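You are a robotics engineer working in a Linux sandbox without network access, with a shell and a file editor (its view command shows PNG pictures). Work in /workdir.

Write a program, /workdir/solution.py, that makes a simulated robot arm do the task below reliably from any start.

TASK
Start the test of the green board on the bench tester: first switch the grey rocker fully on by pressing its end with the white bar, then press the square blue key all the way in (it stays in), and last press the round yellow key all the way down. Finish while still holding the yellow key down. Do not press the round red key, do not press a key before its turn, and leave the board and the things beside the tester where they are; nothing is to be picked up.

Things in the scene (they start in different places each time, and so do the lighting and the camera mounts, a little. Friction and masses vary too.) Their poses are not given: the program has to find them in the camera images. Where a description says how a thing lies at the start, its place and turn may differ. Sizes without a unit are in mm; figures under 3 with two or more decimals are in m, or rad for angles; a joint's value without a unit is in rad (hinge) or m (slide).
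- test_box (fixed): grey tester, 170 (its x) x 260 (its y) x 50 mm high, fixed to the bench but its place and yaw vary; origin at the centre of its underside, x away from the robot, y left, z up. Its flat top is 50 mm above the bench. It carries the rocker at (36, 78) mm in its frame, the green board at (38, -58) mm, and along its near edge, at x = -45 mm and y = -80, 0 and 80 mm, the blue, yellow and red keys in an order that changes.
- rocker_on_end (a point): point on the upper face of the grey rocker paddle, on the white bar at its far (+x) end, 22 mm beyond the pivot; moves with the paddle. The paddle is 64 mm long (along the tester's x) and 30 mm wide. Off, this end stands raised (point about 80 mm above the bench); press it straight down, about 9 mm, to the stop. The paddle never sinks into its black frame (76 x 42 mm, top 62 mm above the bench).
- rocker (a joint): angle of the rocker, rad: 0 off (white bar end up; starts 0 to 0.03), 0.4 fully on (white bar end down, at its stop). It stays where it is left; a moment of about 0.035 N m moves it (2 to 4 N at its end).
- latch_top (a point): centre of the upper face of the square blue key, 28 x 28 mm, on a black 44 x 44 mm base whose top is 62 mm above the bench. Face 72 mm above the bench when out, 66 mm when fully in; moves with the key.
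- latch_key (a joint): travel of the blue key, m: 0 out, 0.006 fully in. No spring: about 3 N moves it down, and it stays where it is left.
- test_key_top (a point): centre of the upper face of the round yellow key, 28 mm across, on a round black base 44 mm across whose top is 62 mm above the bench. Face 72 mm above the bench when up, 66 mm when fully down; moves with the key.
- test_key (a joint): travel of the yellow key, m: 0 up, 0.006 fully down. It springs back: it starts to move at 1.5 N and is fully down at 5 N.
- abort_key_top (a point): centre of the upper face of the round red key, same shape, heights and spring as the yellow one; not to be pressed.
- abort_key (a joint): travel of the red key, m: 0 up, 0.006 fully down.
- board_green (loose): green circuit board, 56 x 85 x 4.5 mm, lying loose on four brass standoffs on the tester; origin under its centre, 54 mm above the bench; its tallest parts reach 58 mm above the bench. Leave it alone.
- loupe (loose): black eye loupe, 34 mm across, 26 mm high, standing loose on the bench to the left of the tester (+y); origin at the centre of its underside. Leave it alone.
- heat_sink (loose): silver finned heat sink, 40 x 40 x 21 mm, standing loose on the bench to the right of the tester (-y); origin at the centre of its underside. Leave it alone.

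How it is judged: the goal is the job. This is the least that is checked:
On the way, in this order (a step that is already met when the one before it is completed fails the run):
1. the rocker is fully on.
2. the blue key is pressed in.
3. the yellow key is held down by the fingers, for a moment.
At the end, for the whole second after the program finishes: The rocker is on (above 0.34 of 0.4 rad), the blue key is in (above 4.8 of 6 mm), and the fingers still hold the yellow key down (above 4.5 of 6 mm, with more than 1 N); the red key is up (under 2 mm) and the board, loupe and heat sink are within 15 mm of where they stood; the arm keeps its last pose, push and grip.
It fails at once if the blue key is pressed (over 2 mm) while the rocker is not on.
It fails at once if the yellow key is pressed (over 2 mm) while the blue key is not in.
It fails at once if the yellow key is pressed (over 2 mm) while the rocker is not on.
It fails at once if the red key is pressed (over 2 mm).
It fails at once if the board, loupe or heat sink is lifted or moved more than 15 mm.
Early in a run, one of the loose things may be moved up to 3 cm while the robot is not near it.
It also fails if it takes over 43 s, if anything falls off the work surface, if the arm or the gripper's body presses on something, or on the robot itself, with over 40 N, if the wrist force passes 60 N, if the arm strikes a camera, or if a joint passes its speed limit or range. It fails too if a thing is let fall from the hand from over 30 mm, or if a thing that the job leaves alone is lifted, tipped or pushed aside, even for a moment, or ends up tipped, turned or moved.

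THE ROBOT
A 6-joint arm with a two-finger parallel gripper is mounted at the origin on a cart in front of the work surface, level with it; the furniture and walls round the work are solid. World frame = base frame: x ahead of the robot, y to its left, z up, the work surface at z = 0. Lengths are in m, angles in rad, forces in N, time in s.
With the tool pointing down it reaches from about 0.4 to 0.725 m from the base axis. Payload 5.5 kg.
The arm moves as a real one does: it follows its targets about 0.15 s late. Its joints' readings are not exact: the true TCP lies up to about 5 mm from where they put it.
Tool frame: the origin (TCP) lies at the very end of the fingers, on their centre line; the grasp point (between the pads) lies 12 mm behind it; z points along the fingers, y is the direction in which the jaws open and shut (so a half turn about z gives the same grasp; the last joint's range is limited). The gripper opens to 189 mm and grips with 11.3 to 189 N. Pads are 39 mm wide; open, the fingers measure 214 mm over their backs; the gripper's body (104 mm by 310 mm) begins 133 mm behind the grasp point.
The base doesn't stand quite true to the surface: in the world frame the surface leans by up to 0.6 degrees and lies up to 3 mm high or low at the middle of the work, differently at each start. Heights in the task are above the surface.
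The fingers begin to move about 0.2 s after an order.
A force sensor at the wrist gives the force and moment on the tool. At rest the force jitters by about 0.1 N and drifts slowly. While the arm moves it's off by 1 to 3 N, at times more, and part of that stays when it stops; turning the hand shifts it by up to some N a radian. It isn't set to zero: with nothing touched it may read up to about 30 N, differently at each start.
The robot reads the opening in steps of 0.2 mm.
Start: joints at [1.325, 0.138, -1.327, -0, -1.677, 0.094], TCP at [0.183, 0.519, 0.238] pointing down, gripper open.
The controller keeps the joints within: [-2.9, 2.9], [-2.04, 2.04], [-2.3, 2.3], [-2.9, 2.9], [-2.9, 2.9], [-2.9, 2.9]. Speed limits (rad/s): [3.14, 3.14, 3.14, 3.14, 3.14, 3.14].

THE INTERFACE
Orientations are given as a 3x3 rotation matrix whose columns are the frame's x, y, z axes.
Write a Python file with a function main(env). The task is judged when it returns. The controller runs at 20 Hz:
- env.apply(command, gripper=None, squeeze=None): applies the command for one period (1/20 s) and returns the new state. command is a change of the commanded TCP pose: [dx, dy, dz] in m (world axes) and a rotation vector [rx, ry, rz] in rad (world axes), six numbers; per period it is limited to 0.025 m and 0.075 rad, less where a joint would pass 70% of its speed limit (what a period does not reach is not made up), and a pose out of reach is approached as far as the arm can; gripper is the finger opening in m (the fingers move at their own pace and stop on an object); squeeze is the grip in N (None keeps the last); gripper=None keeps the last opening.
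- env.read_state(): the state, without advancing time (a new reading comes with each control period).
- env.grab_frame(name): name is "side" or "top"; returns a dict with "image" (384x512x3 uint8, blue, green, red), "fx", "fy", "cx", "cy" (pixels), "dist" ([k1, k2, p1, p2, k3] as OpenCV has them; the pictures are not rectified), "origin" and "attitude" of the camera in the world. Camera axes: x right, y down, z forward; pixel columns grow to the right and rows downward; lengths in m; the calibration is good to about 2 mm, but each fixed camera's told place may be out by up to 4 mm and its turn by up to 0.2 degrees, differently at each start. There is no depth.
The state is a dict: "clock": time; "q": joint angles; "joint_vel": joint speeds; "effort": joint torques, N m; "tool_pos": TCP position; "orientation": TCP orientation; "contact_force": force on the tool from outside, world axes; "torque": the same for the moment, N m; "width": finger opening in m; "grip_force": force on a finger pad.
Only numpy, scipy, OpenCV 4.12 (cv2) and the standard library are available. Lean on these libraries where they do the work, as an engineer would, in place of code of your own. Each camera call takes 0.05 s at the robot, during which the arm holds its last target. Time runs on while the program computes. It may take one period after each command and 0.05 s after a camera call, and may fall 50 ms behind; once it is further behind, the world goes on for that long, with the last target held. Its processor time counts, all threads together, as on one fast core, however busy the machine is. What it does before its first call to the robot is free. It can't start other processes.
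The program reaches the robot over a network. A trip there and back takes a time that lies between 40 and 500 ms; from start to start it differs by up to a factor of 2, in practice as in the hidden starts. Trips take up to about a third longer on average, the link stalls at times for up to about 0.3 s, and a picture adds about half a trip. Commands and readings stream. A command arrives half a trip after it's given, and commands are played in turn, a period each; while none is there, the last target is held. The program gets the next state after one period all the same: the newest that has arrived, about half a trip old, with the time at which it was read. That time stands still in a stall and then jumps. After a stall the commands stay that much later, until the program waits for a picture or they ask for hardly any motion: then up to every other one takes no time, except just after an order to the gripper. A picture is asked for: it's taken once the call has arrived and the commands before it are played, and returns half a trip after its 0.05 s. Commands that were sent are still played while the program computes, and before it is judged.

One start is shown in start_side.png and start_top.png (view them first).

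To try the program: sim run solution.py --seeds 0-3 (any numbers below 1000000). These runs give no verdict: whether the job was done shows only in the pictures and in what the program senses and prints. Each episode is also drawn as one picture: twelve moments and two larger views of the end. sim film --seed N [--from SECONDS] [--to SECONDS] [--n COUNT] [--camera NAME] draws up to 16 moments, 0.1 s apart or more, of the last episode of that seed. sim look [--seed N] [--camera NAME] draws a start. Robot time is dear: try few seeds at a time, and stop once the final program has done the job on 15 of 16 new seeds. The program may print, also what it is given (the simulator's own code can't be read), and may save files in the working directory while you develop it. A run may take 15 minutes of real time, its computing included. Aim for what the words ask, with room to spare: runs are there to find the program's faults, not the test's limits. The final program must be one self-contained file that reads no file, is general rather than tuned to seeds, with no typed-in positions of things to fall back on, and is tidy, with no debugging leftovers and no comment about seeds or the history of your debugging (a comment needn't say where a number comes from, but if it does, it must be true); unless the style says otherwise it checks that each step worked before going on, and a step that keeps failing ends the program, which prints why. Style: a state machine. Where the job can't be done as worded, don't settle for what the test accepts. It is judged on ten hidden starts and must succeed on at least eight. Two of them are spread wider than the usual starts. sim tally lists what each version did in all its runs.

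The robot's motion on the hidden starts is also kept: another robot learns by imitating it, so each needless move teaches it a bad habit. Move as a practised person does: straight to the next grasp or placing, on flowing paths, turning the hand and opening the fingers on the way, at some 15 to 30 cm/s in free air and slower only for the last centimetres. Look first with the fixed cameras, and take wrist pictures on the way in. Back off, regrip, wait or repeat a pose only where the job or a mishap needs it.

View /workdir/start_side.png

View /workdir/start_top.png

```bash
cd /workdir; ls -la; sim --help; sim run --help; sim look --help; nproc; python3 -V
```

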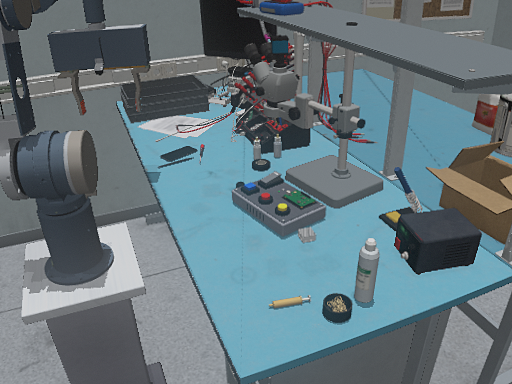

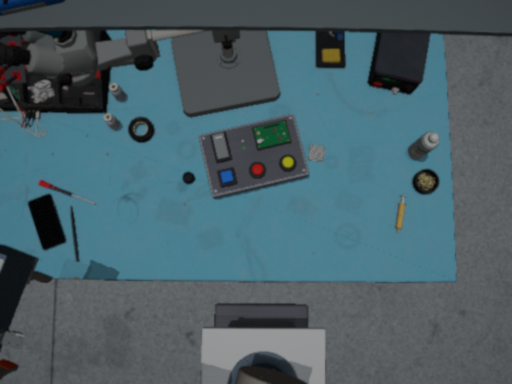

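```text
total 516
drwxr-xr-x  3 agent agent   4096 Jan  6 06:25 .
drwxr-xr-x 23 root  root    4096 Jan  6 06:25 ..
drwxr-xr-x  2 agent agent   4096 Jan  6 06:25 pics
-rw-r--r--  1 agent agent 305037 Jan  1  1970 start_side.png
-rw-r--r--  1 agent agent 206813 Jan  1  1970 start_top.png
usage: sim [-h] {run,look,film,tally} ...

positional arguments:
  {run,look,film,tally}

options:
  -h, --help            show this help message and exit
usage: sim run [-h] [--seeds SEEDS] [--film] program

positional arguments:
  program

options:
  -h, --help     show this help message and exit
  --seeds SEEDS
  --film
usage: sim look [-h] [--seed SEED] [--camera CAMERA]

options:
  -h, --help       show this help message and exit
  --seed SEED
  --camera CAMERA
4
Python 3.13.15
```

```bash
cd /workdir; cat > probe.py <<'E'
import numpy as np, cv2, pickle, time
def main(env):
    s=env.read_state()
    fr={n:env.grab_frame(n) for n in ("top","side")}
    s2=env.read_state()
    print(s); print(s2['clock'])
    for n,f in fr.items(): print(n,{k:v for k,v in f.items() if k!='image'})
    pickle.dump(fr,open('data/f_%d.pkl'%int(time.time()*1000),'wb'))
E
mkdir -p data; sim run probe.py --seeds 0-1; ls data pics; sim look --seed 2; sim tally
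```

```text
seed 0: ran (1.72 s)
  peaks (forces smoothed over 0.04 s; joint_speed as a share of its limit): {'wrist_N': 0.05, 'joint_speed': 0.0}
  printed:
    {'clock': 0.0, 'q': array([ 1.32459863e+00,  1.37978697e-01, -1.32780505e+00,  1.12909984e-04,
           -1.67669691e+00,  9.35952646e-02]), 'joint_vel': array([ 0.0006038 , -0.00048154, -0.00150379, -0.00062237, -0.00132624,
            0.00019768]), 'effort': array([-3.96248555e-02, -7.04485005e+01,  4.97071800e+01, -3.40355203e+00,
           -6.97832101e-02,  8.24396102e-03]), 'tool_pos': array([0.18319241, 0.51839383, 0.2380346 ]), 'orientation': array([[ 3.33280551e-01,  9.42827645e-01, -3.25314252e-04],
           [ 9.42827277e-01, -3.33280708e-01, -8.33862322e-04],
           [-8.94609414e-04, -2.88050558e-05, -9.99999599e-01]]), 'contact_force': array([  4.2711734 ,   8.10600557, -13.57097633]), 'torque': array([ 0.20178715, -0.25267675, -0.08665277]), 'grip_force': 0.0, 'width': 0.18849}
    0.3583
    top {'fx': 525.9544798418366, 'fy': 525.9544798418366, 'cx': 261.2690656886716, 'cy': 189.2953154055608, 'dist': array([-0.09153448,  0.        ,  0.        ,  0.        ,  0.        ]), 'origin': array([0.30421624, 0.03593443, 1.37455098]), 'attitude': array([[ 0.00402633, -0.98567567,  0.16860386],
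           [-0.99998698, -0.00344008,  0.00376907],
           [-0.00313507, -0.16861684, -0.98567669]])}
    side {'fx': 449.82042702302624, 'fy': 449.82042702302624, 'cx': 253.2998078601402, 'cy': 194.2096696687014, 'dist': array([-0.11975149,  0.        ,  0.        ,  0.        ,  0.        ]), 'origin': array([ 0.08044596, -1.03670091,  0.73418252]), 'attitude': array([[ 0.92082425, -0.21155576,  0.32760779],
           [-0.38937705, -0.45214856,  0.8024632 ],
           [-0.02163832, -0.86649053, -0.49872432]])}
seed 1: ran (1.67 s)
  peaks (forces smoothed over 0.04 s; joint_speed as a share of its limit): {'wrist_N': 0.06, 'joint_speed': 0.0}
  printed:
    {'clock': 0.0, 'q': array([ 1.32460474e+00,  1.37977874e-01, -1.32780916e+00,  1.13145088e-04,
           -1.67669996e+00,  9.36011118e-02]), 'joint_vel': array([-1.65286517e-04,  1.74272522e-04, -1.12628884e-03,  3.76367638e-05,
            1.23983005e-03,  8.83172213e-04]), 'effort': array([-4.40582372e-01, -6.98732523e+01,  4.97801538e+01, -2.70736233e+00,
            3.08561184e-02,  1.91471827e-02]), 'tool_pos': array([0.18318836, 0.51839192, 0.238033  ]), 'orientation': array([[ 3.33280274e-01,  9.42827742e-01, -3.27081520e-04],
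           [ 9.42827369e-01, -3.33280433e-01, -8.39958283e-04],
           [-9.00945842e-04, -2.84398820e-05, -9.99999594e-01]]), 'contact_force': array([ 1.17860972, -7.80126451, -3.50144484]), 'torque': array([-0.07999778,  0.03317906, -0.08981988]), 'grip_force': 0.0, 'width': 0.18849}
    0.3083
    top {'fx': 525.9544798418366, 'fy': 525.9544798418366, 'cx': 261.2690656886716, 'cy': 189.2953154055608, 'dist': array([-0.09153448,  0.        ,  0.        ,  0.        ,  0.        ]), 'origin': array([0.31756909, 0.03288937, 1.37042174]), 'attitude': array([[-0.01914844, -0.99050574,  0.13613121],
           [-0.9997989 ,  0.0181585 , -0.00851012],
           [ 0.00595738, -0.13626679, -0.99065426]])}
    side {'fx': 449.82042702302624, 'fy': 449.82042702302624, 'cx': 253.2998078601402, 'cy': 194.2096696687014, 'dist': array([-0.11975149,  0.        ,  0.        ,  0.        ,  0.        ]), 'origin': array([ 0.10416148, -1.02698077,  0.76417612]), 'attitude': array([[ 0.92688951, -0.21325152,  0.30886831],
           [-0.37497965, -0.4903623 ,  0.78672427],
           [-0.01631277, -0.8450258 , -0.53447665]])}
2 run
data:
f_1799216792308.pkl
f_1799216793093.pkl

pics:
picture: /workdir/pics/look_1.png
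version 1, probe.py: 2 runs, on seeds 0-1; peak wrist force 0 N, highest fall 0 mm, largest shift of a thing to be left alone 0 mm
The program as it stands hasn't run.
```

```bash
cd /workdir; ls -la pics; python3 -c "
import pickle,glob,cv2,numpy as np
rows=[]
for p in sorted(glob.glob('data/*.pkl')):
    f=pickle.load(open(p,'rb'))
    a=cv2.resize(f['top']['image'][90:230,170:350],None,fx=4,fy=4,interpolation=cv2.INTER_CUBIC)
    b=cv2.resize(f['side']['image'][130:270,190:370],None,fx=4,fy=4,interpolation=cv2.INTER_CUBIC)
    rows.append(np.hstack([a,b]))
cv2.imwrite('z.png',np.vstack(rows))"
```

View /workdir/z.png

View /workdir/pics/look_1.png

```text
total 316
drwxr-xr-x 2 agent agent   4096 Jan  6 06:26 .
drwxr-xr-x 4 agent agent   4096 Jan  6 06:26 ..
-rw-r--r-- 1 agent agent 315210 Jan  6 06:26 look_1.png
```

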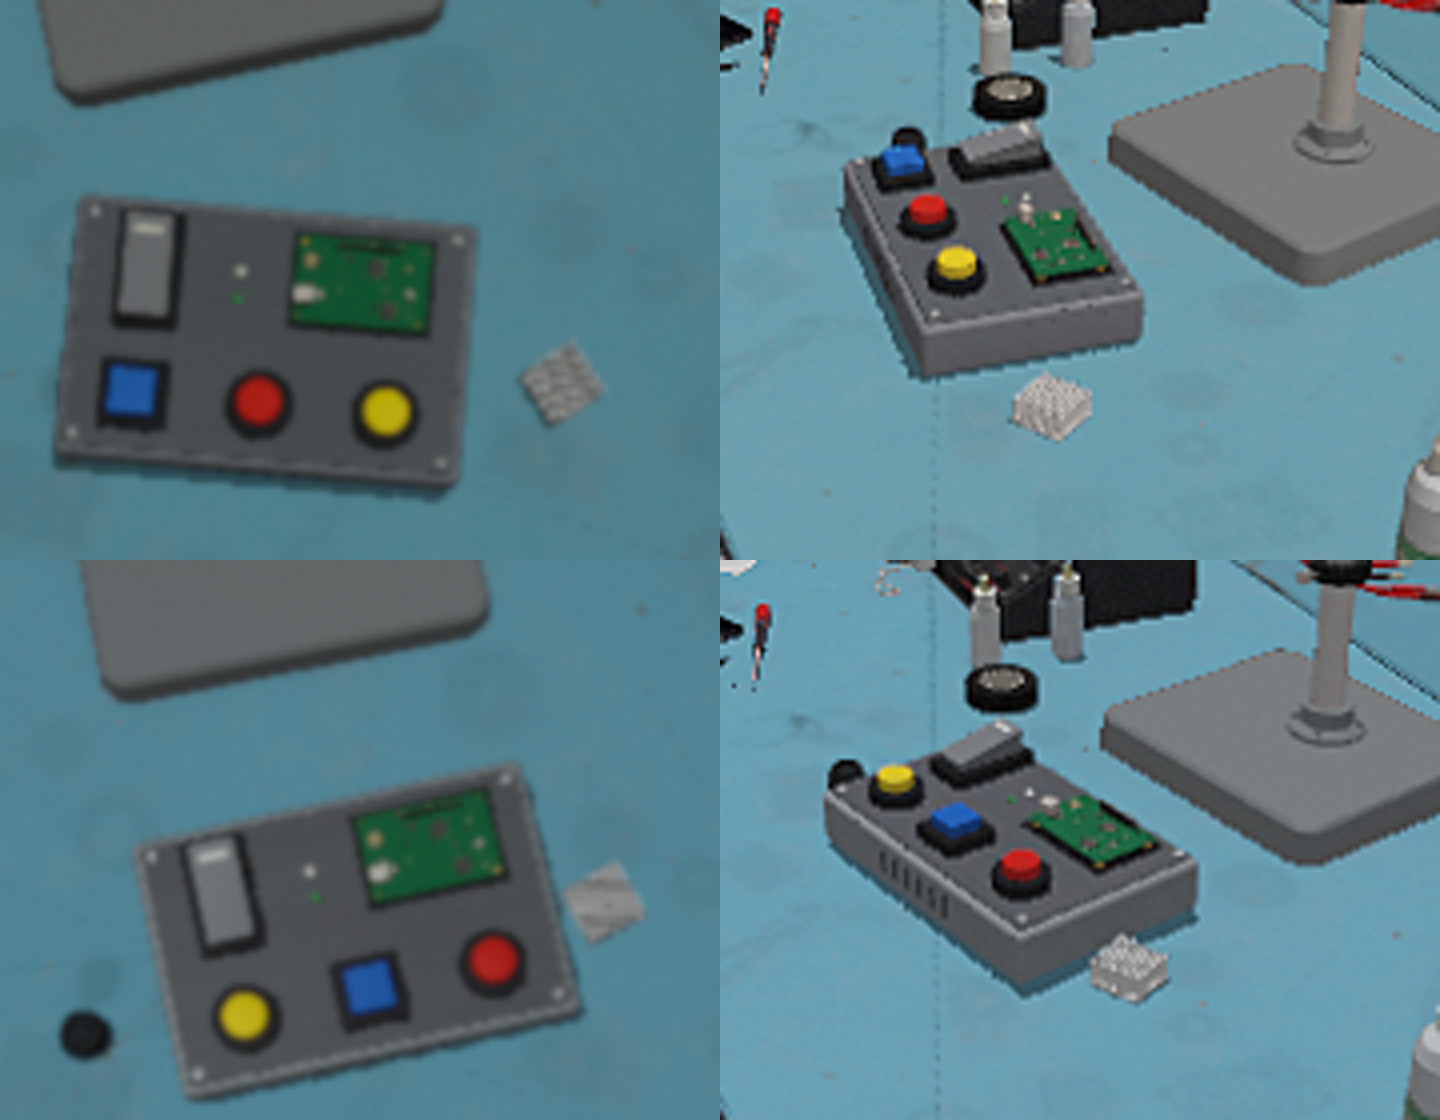

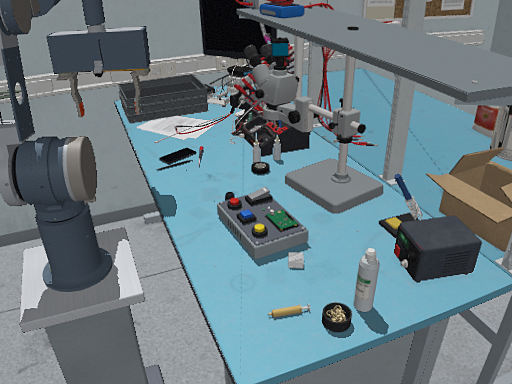

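```bash
cd /workdir; for s in 3 4 5 6 7 8 9 10 11 12 13 14; do sim look --seed $s --camera top; done; ls pics; python3 -c "
import pickle,glob,cv2,numpy as np
f=pickle.load(open(sorted(glob.glob('data/*.pkl'))[0],'rb'))
cv2.imwrite('z.png',cv2.resize(f['side']['image'][:260,:420],None,fx=4,fy=4,interpolation=cv2.INTER_CUBIC))
cv2.imwrite('z2.png',cv2.resize(f['top']['image'],None,fx=3,fy=3,interpolation=cv2.INTER_CUBIC))
ims=[cv2.imread('pics/look_%d.png'%i) for i in range(2,14)]
print(ims[0].shape)
cv2.imwrite('z3.png',np.vstack([np.hstack([i[:300] for i in ims[k:k+3]]) for k in range(0,12,3)]))
"
```

View /workdir/z.png

View /workdir/z2.png

View /workdir/z3.png

```text
picture: /workdir/pics/look_2.png
picture: /workdir/pics/look_3.png
picture: /workdir/pics/look_4.png
picture: /workdir/pics/look_5.png
picture: /workdir/pics/look_6.png
picture: /workdir/pics/look_7.png
picture: /workdir/pics/look_8.png
picture: /workdir/pics/look_9.png
picture: /workdir/pics/look_10.png
picture: /workdir/pics/look_11.png
picture: /workdir/pics/look_12.png
picture: /workdir/pics/look_13.png
look_1.png
look_10.png
look_11.png
look_12.png
look_13.png
look_2.png
look_3.png
look_4.png
look_5.png
look_6.png
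look_7.png
look_8.png
look_9.png
(384, 512, 3)
```

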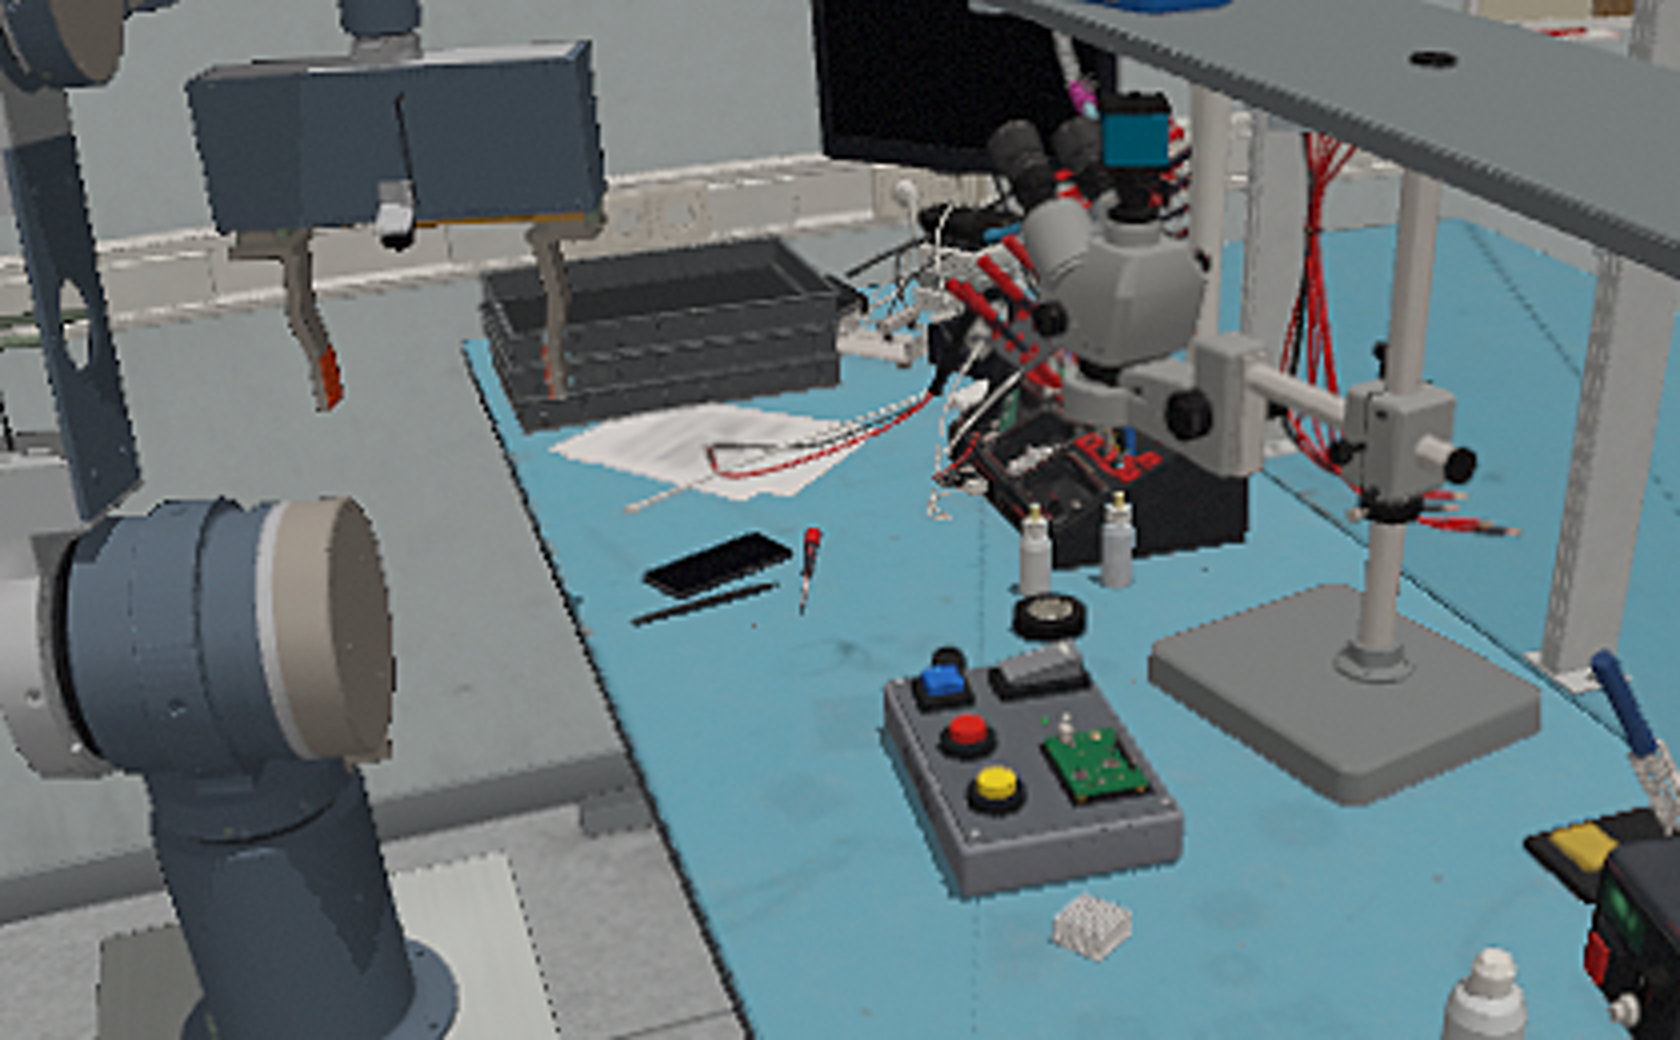

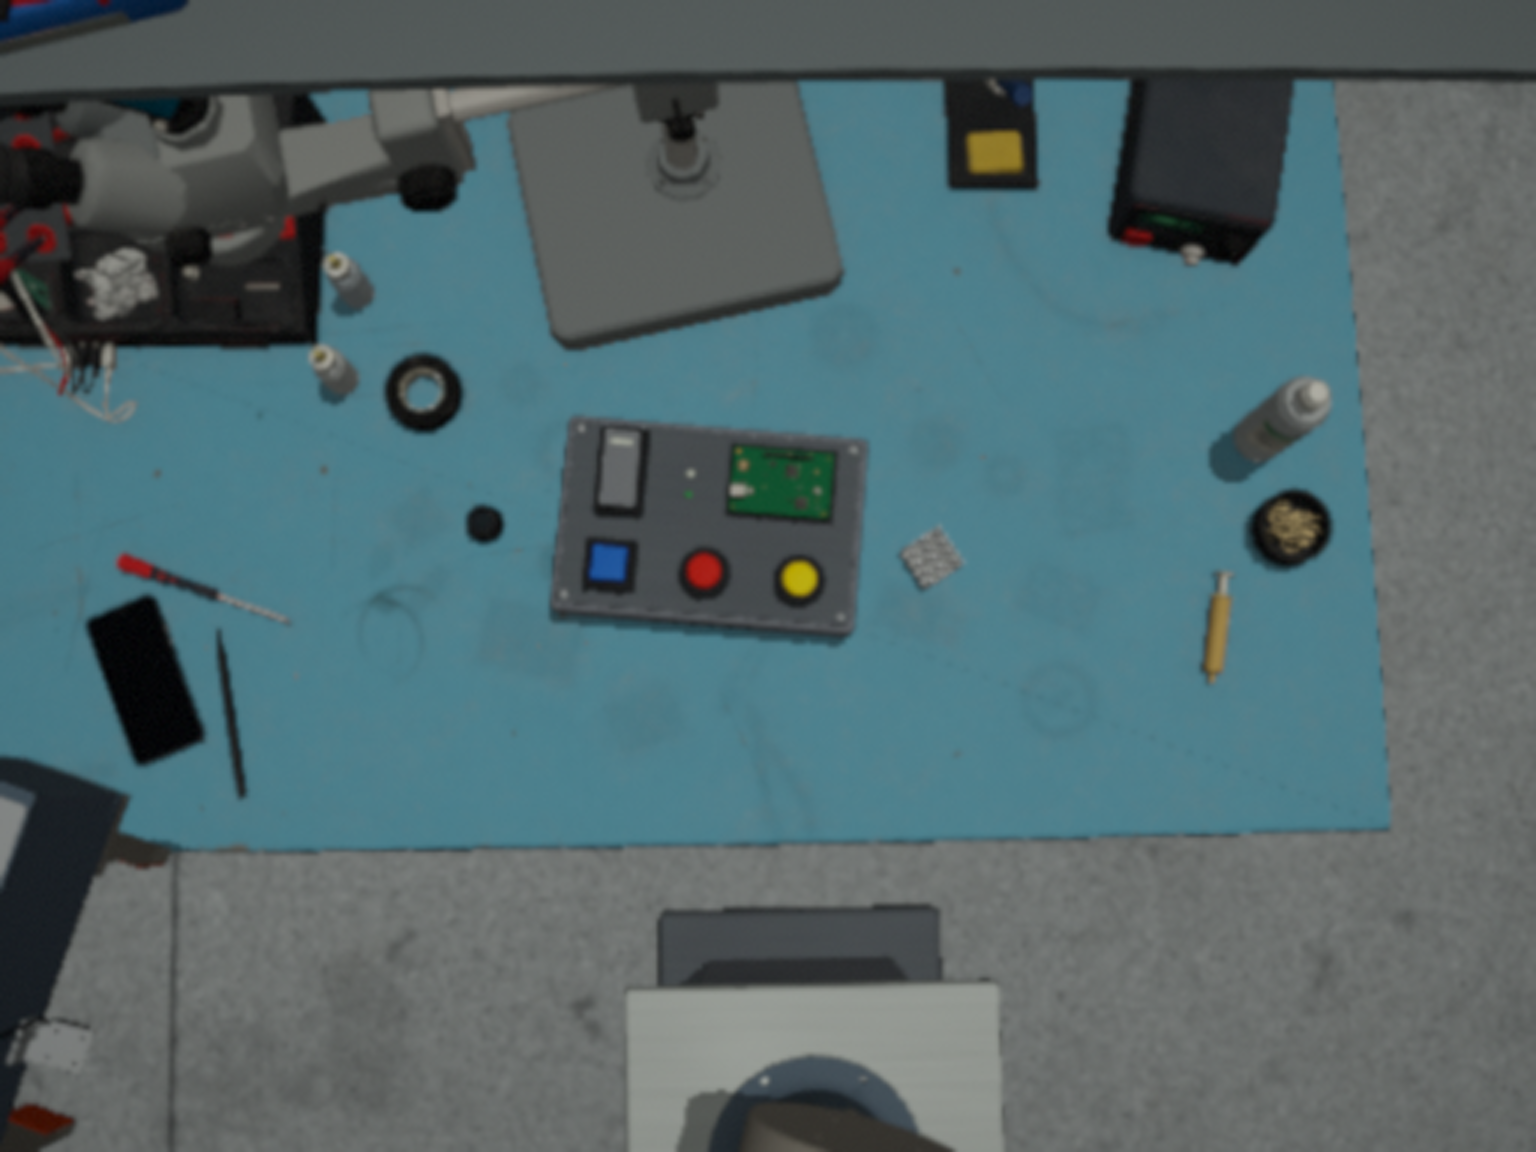

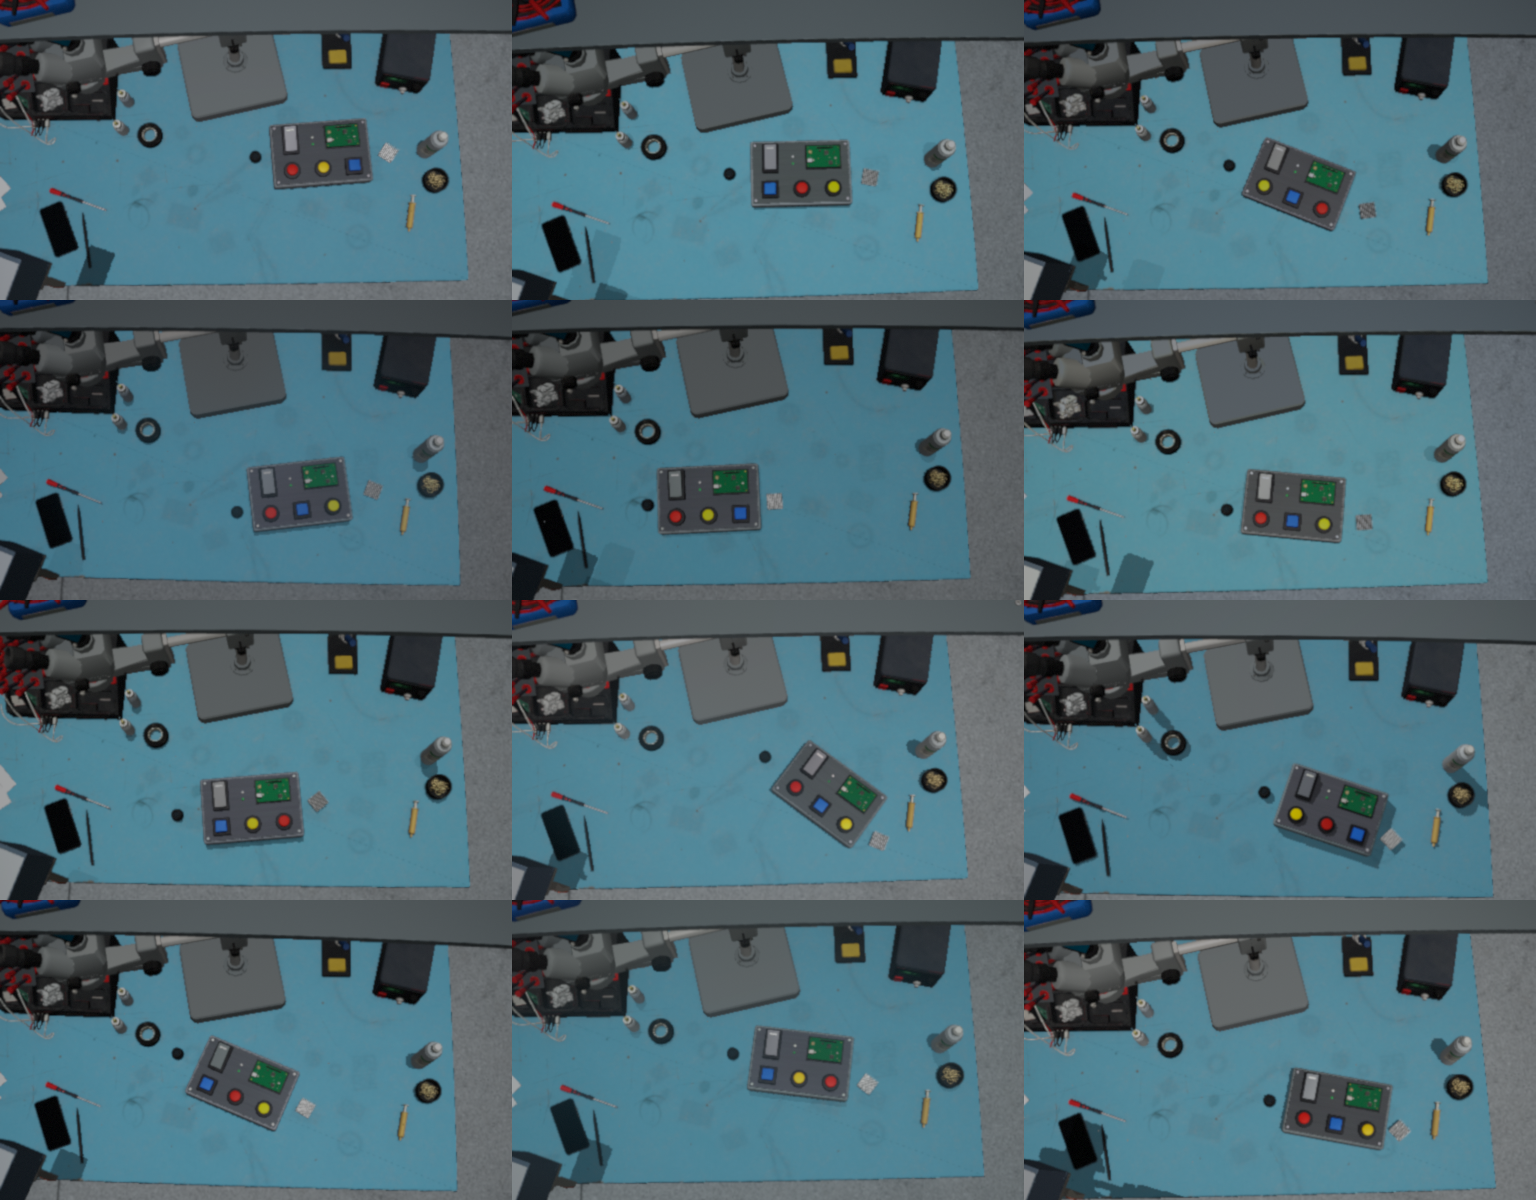

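```bash
cd /workdir; cat > tri.py <<'E'
import pickle,glob,cv2,numpy as np
f=pickle.load(open(sorted(glob.glob('data/*.pkl'))[0],'rb'))
def ray(c,uv):
    K=np.array([[c['fx'],0,c['cx']],[0,c['fy'],c['cy']],[0,0,1]])
    n=cv2.undistortPoints(np.array([[uv]],float),K,c['dist'])[0,0]
    d=c['attitude']@np.r_[n,1];return c['origin'],d/np.linalg.norm(d)
def tri(a,b):
    A=0;B=0;R=[ray(f['top'],np.array(a)/3-.33),ray(f['side'],np.array(b)/4-.37)]
    for o,d in R:
        P=np.eye(3)-np.outer(d,d);A=A+P;B=B+P@o
    p=np.linalg.solve(A,B);return p.round(3),[np.linalg.norm(np.cross(p-o,d)).round(4) for o,d in R]
print('knob',tri((427,187),(1190,412)))
print('knob2',tri((188,247),(1050,318)))
print('eyepiece',tri((10,175),(1015,140)))
print('bottle',tri((1312,392),(1492,962)))
print('small bottle',tri((322,357),(1035,510)))
print('yellow',tri((799,578),(996,779)))
print('blue',tri((609,563),(942,676)))
print('bar',tri((622,440),(1068,648)))
# shelf edge: intersect planes
o1,a=ray(f['top'],(100,30));_,b=ray(f['top'],(400,24.5));n1=np.cross(a,b)
for uv in [(1000/4,10/4),(1680/4,255/4)]:
    o,d=ray(f['side'],uv);print('shelf',o+d*((o1-o)@n1)/(d@n1))
E
python3 tri.py
```

```text
knob (array([0.789, 0.296, 0.199]), [np.float64(0.0042), np.float64(0.0042)])
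knob2 (array([0.731, 0.468, 0.241]), [np.float64(0.0042), np.float64(0.0042)])
eyepiece (array([0.729, 0.536, 0.391]), [np.float64(0.0016), np.float64(0.0016)])
bottle (array([ 0.624, -0.405,  0.152]), [np.float64(0.0034), np.float64(0.0034)])
small bottle (array([0.689, 0.41 , 0.078]), [np.float64(0.0049), np.float64(0.0049)])
yellow (array([0.493, 0.009, 0.064]), [np.float64(0.0035), np.float64(0.0035)])
blue (array([0.508, 0.168, 0.065]), [np.float64(0.0038), np.float64(0.0038)])
bar (array([0.612, 0.155, 0.074]), [np.float64(0.0046), np.float64(0.0046)])
shelf [0.72526707 0.55112319 0.50339055]
shelf [ 0.7194038  -0.35737126  0.51963129]
```

```bash
cd /workdir; cat > vision.py <<'E'
import itertools
import cv2
import numpy as np
from scipy.optimize import least_squares
from scipy.spatial.transform import Rotation

KEY_X, KEY_SLOTS = -0.045, (-0.080, 0.0, 0.080)
KEY_MID_Z = 0.067
BOARD = np.array([0.038, -0.058, 0.056])
HUES = {"blue": (104, 122), "yellow": (20, 36), "red": (170, 8), "green": (55, 85)}
MIN_SATURATION = {"blue": 150, "yellow": 130, "red": 130, "green": 110}

class View:
    def __init__(self, frame):
        self.image = frame["image"]
        self.hsv = cv2.cvtColor(self.image, cv2.COLOR_BGR2HSV)
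        self.matrix = np.array([[frame["fx"], 0, frame["cx"]], [0, frame["fy"], frame["cy"]], [0, 0, 1.0]])
        self.dist = np.asarray(frame["dist"], float)
        self.origin = np.asarray(frame["origin"], float)
        self.attitude = np.asarray(frame["attitude"], float)
    def project(self, points):
        local = (np.atleast_2d(points) - self.origin) @ self.attitude
        return cv2.projectPoints(local, np.zeros(3), np.zeros(3), self.matrix, self.dist)[0][:, 0]
    def on_plane(self, pixel, z):
        xy = cv2.undistortPoints(np.array([[pixel]], float), self.matrix, self.dist)[0, 0]
        ray = self.attitude @ np.append(xy, 1.0)
        return self.origin + ray * (z - self.origin[2]) / ray[2]
    def blobs(self, colour):
        low, high = HUES[colour]
        hue, sat, val = cv2.split(self.hsv)
        mask = ((hue.astype(int) - low) % 180 <= (high - low) % 180) & (sat >= MIN_SATURATION[colour]) & (val >= 50)
        _, _, stats, centres = cv2.connectedComponentsWithStats(mask.astype(np.uint8))
        return [(c, s[cv2.CC_STAT_AREA]) for c, s in zip(centres[1:], stats[1:]) if s[cv2.CC_STAT_AREA] >= 20]
E
python3 - <<'E'
import pickle,glob,cv2,numpy as np
from vision import *
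for p in sorted(glob.glob('data/*.pkl')):
    f=pickle.load(open(p,'rb'))
    for n in f:
        v=View(f[n])
        for c in HUES:
            print(n,c,[(tuple(v.on_plane(u,.067)[:2].round(4).tolist()),int(a),v.hsv[int(u[1]+.5),int(u[0]+.5)].tolist()) for u,a in v.blobs(c) if np.linalg.norm(v.on_plane(u,.067)[:2]-[.55,0])<.35])
f0=f['top']
for i in range(2,14):
    f0['image']=cv2.imread('pics/look_%d.png'%i);v=View(f0)
    print(i,'bench',v.hsv[250,180],[(c,int(a),v.hsv[int(u[1]+.5),int(u[0]+.5)].tolist()) for c in HUES for u,a in v.blobs(c) if np.linalg.norm(v.on_plane(u,.067)[:2]-[.55,0])<.33])
E
```

```text
top blue [((0.5049, 0.1693), 161, [107, 203, 156])]
top yellow [((0.4888, 0.0099), 134, [27, 230, 187])]
top red [((0.4966, 0.0895), 136, [2, 219, 169])]
top green [((0.5697, 0.0211), 613, [74, 198, 81])]
side blue [((0.5089, 0.1583), 72, [107, 199, 182])]
side yellow [((0.4921, -0.0018), 70, [26, 208, 227])]
side red [((0.5001, 0.077), 61, [2, 217, 201])]
side green [((0.5679, -0.0051), 217, [74, 178, 103])]
top blue [((0.5095, 0.0389), 153, [108, 202, 160])]
top yellow [((0.4914, 0.1172), 128, [27, 219, 192])]
top red [((0.5274, -0.0391), 126, [1, 210, 170])]
top green [((0.601, -0.0003), 605, [74, 191, 84])]
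side blue [((0.5044, 0.0404), 75, [107, 203, 188])]
side yellow [((0.4859, 0.1179), 54, [26, 198, 197])]
side red [((0.5222, -0.0384), 67, [0, 208, 191])]
side green [((0.5903, -0.0153), 217, [76, 183, 102])]
2 bench [ 98 123 151] [('blue', 132, [108, 188, 157]), ('yellow', 109, [26, 197, 189]), ('red', 103, [1, 200, 168]), ('green', 544, [75, 199, 82])]
3 bench [ 97 123 159] [('blue', 158, [106, 198, 170]), ('yellow', 122, [31, 229, 168]), ('red', 122, [1, 200, 166]), ('green', 623, [75, 209, 89])]
4 bench [ 97 120 153] [('blue', 137, [107, 191, 167]), ('yellow', 112, [31, 192, 162]), ('red', 109, [1, 195, 161]), ('green', 606, [74, 202, 87])]
5 bench [ 99 125 143] [('blue', 131, [107, 180, 149]), ('yellow', 97, [30, 165, 145]), ('red', 96, [0, 166, 146]), ('green', 606, [78, 180, 82])]
6 bench [ 97 128 137] [('blue', 154, [108, 199, 158]), ('yellow', 101, [21, 136, 139]), ('yellow', 120, [30, 202, 155]), ('red', 126, [1, 196, 156]), ('green', 642, [75, 207, 75])]
7 bench [ 96 115 155] [('blue', 133, [108, 186, 162]), ('yellow', 116, [31, 189, 171]), ('red', 115, [2, 191, 168]), ('green', 603, [74, 200, 92])]
8 bench [ 97 121 152] [('blue', 140, [108, 177, 167]), ('yellow', 116, [29, 207, 171]), ('red', 111, [1, 192, 167]), ('green', 605, [75, 201, 89])]
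9 bench [ 98 119 154] [('blue', 133, [107, 177, 171]), ('yellow', 69, [21, 132, 156]), ('yellow', 116, [28, 187, 195]), ('red', 105, [0, 185, 164]), ('green', 575, [75, 188, 87])]
10 bench [ 98 118 143] [('blue', 176, [108, 215, 164]), ('yellow', 141, [27, 255, 186]), ('red', 131, [1, 216, 149]), ('green', 614, [75, 192, 77])]
11 bench [ 98 126 154] [('blue', 140, [108, 186, 173]), ('yellow', 114, [30, 203, 173]), ('red', 114, [1, 188, 170]), ('green', 598, [75, 203, 88])]
12 bench [ 97 126 148] [('blue', 136, [107, 186, 163]), ('yellow', 111, [26, 187, 187]), ('red', 104, [1, 179, 174]), ('green', 598, [77, 177, 85])]
13 bench [ 98 118 153] [('blue', 153, [107, 197, 168]), ('yellow', 129, [25, 214, 195]), ('red', 121, [1, 213, 180]), ('green', 619, [74, 185, 84])]
```

```bash
cd /workdir; cat >> vision.py <<'E'

def place(pose, points):
    x, y, z, yaw = pose[:4]
    return Rotation.from_euler("z", yaw).apply(np.array(points, float)) + [x, y, z]

def find(top, side):
    cands = {c: [(u, top.on_plane(u, KEY_MID_Z)) for u, a in top.blobs(c)] for c in HUES}
    best = None
    for combo in itertools.product(*(cands[c] for c in ("blue", "yellow", "red"))):
        P = np.array([p[:2] for _, p in combo])
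        if np.ptp(P, axis=0).max() > .2: continue
        for slots in itertools.permutations(KEY_SLOTS):
            ay = np.array(slots) @ P
            yaw = np.arctan2(-ay[0], ay[1])
            local = np.array([[KEY_X, s, KEY_MID_Z] for s in slots])
            xy = P.mean(0) - place([0, 0, 0, yaw], local).mean(0)[:2]
            pose = np.r_[xy, 0, yaw]
            e = np.linalg.norm(place(pose, local)[:, :2] - P, axis=1).max()
            g = min(np.linalg.norm(p[:2] - place(pose, BOARD)[:2]) for _, p in cands["green"])
            if best is None or e + .2*g < best[0]: best = (e + .2*g, pose, local, np.array([u for u, _ in combo]))
    _, pose, local, ut = best
    us = np.array([min((u for u, _ in side.blobs(c)), key=lambda u: np.linalg.norm(u - g)) for c, g in zip(("blue", "yellow", "red"), side.project(place(pose, local)))])
    def res(p):
        W = place(p, local)
        return np.r_[((top.project(W) + p[4:6] - ut) / .3).ravel(), ((side.project(W) + p[6:8] - us) / .5).ravel(), p[4:] / 1.4, p[2] / .002]
    r = least_squares(res, np.r_[pose, 0, 0, 0, 0], x_scale=[1e-3]*4+[1]*4)
    print('coarse', pose.round(4), 'fine', r.x.round(4), r.cost)
    return r.x[:4], local
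E
cat vision.py > exp.py; cat >> exp.py <<'E'
import pickle,time
def main(env):
    log=[];pics=[]
    s=env.read_state()
    fr={n:env.grab_frame(n) for n in ("top","side")}
    pose,local=find(View(fr['top']),View(fr['side']))
    tgt=s['tool_pos'].copy(); R=Rotation.from_matrix(s['orientation'])
    def step(p,r=None,tag=''):
        nonlocal tgt,R,s
        r=R if r is None else r
        s=env.apply(np.r_[p-tgt,(r*R.inv()).as_rotvec()],gripper=0.0,squeeze=40)
        tgt=np.array(p);R=r;log.append((tag,tgt.copy(),s))
    def line(p,T,r=None,tag=''):
        p0=tgt.copy();r0=R;w=((r or R)*R.inv()).as_rotvec() if r is not None else np.zeros(3)
        n=int(T*20)
        for i in range(1,n+1):
            u=i/n;u=u**3*(10-15*u+6*u*u)
            step(p0+(p-p0)*u,Rotation.from_rotvec(w*u)*r0,tag)
    def snap(): pics.append({n:env.grab_frame(n) for n in ("top","side")}|{'s':env.read_state()})
    def press(tag,zmin):
        for i in range(8): step(tgt,tag=tag+'w')
        f0=s['contact_force'][2]
        while s['contact_force'][2]-f0<10 and tgt[2]>zmin: step(tgt-[0,0,.0003],tag=tag)
        for i in range(10): step(tgt,tag=tag+'h')
    Rg=Rotation.from_euler('z',pose[3])*Rotation.from_matrix(np.diag([1.,-1,-1]))
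    line(place(pose,[.036+.030,.078,.12]),3.2,Rg,'go')
    line(place(pose,[.036+.030,.078,.094]),.6,None,'go')
    snap()
    press('rocker',.06); snap()
    for k,n in ((0,'blue'),(1,'yellow')):
        line(tgt*[1,1,0]+[0,0,.11],.6,tag='up')
        line(place(pose,local[k]*[1,1,0]+[0,0,.11]),1,tag='over')
        line(place(pose,local[k]*[1,1,0]+[0,0,.084]),.6,tag='down')
        press(n,.055); snap()
    pickle.dump(dict(fr=fr,log=log,pics=pics,pose=pose,local=local),open('data/e_%d.pk'%int(time.time()*1000),'wb'))
E
sed -i 's/((r or R)\*R.inv())/(r*R.inv())/' exp.py
sim run exp.py --seeds 0; ls pics data
```

```text
seed 0: ran (23.27 s)
  peaks (forces smoothed over 0.04 s; joint_speed as a share of its limit): {'wrist_N': 36.79, 'joint_speed': 0.2}
  printed:
    coarse [0.5533 0.0491 0.     0.2264] fine [ 5.511e-01  4.960e-02  1.000e-04  2.265e-01  2.152e-01 -8.325e-01
     -9.802e-01  1.921e-01] 0.5452514991703707
seed 0 drawn, picture: /workdir/pics/film_3_0.png
1 run
data:
e_1799217171706.pk
f_1799216792308.pkl
f_1799216793093.pkl

pics:
film_3_0.png
look_1.png
look_10.png
look_11.png
look_12.png
look_13.png
look_2.png
look_3.png
look_4.png
look_5.png
look_6.png
look_7.png
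look_8.png
look_9.png
```

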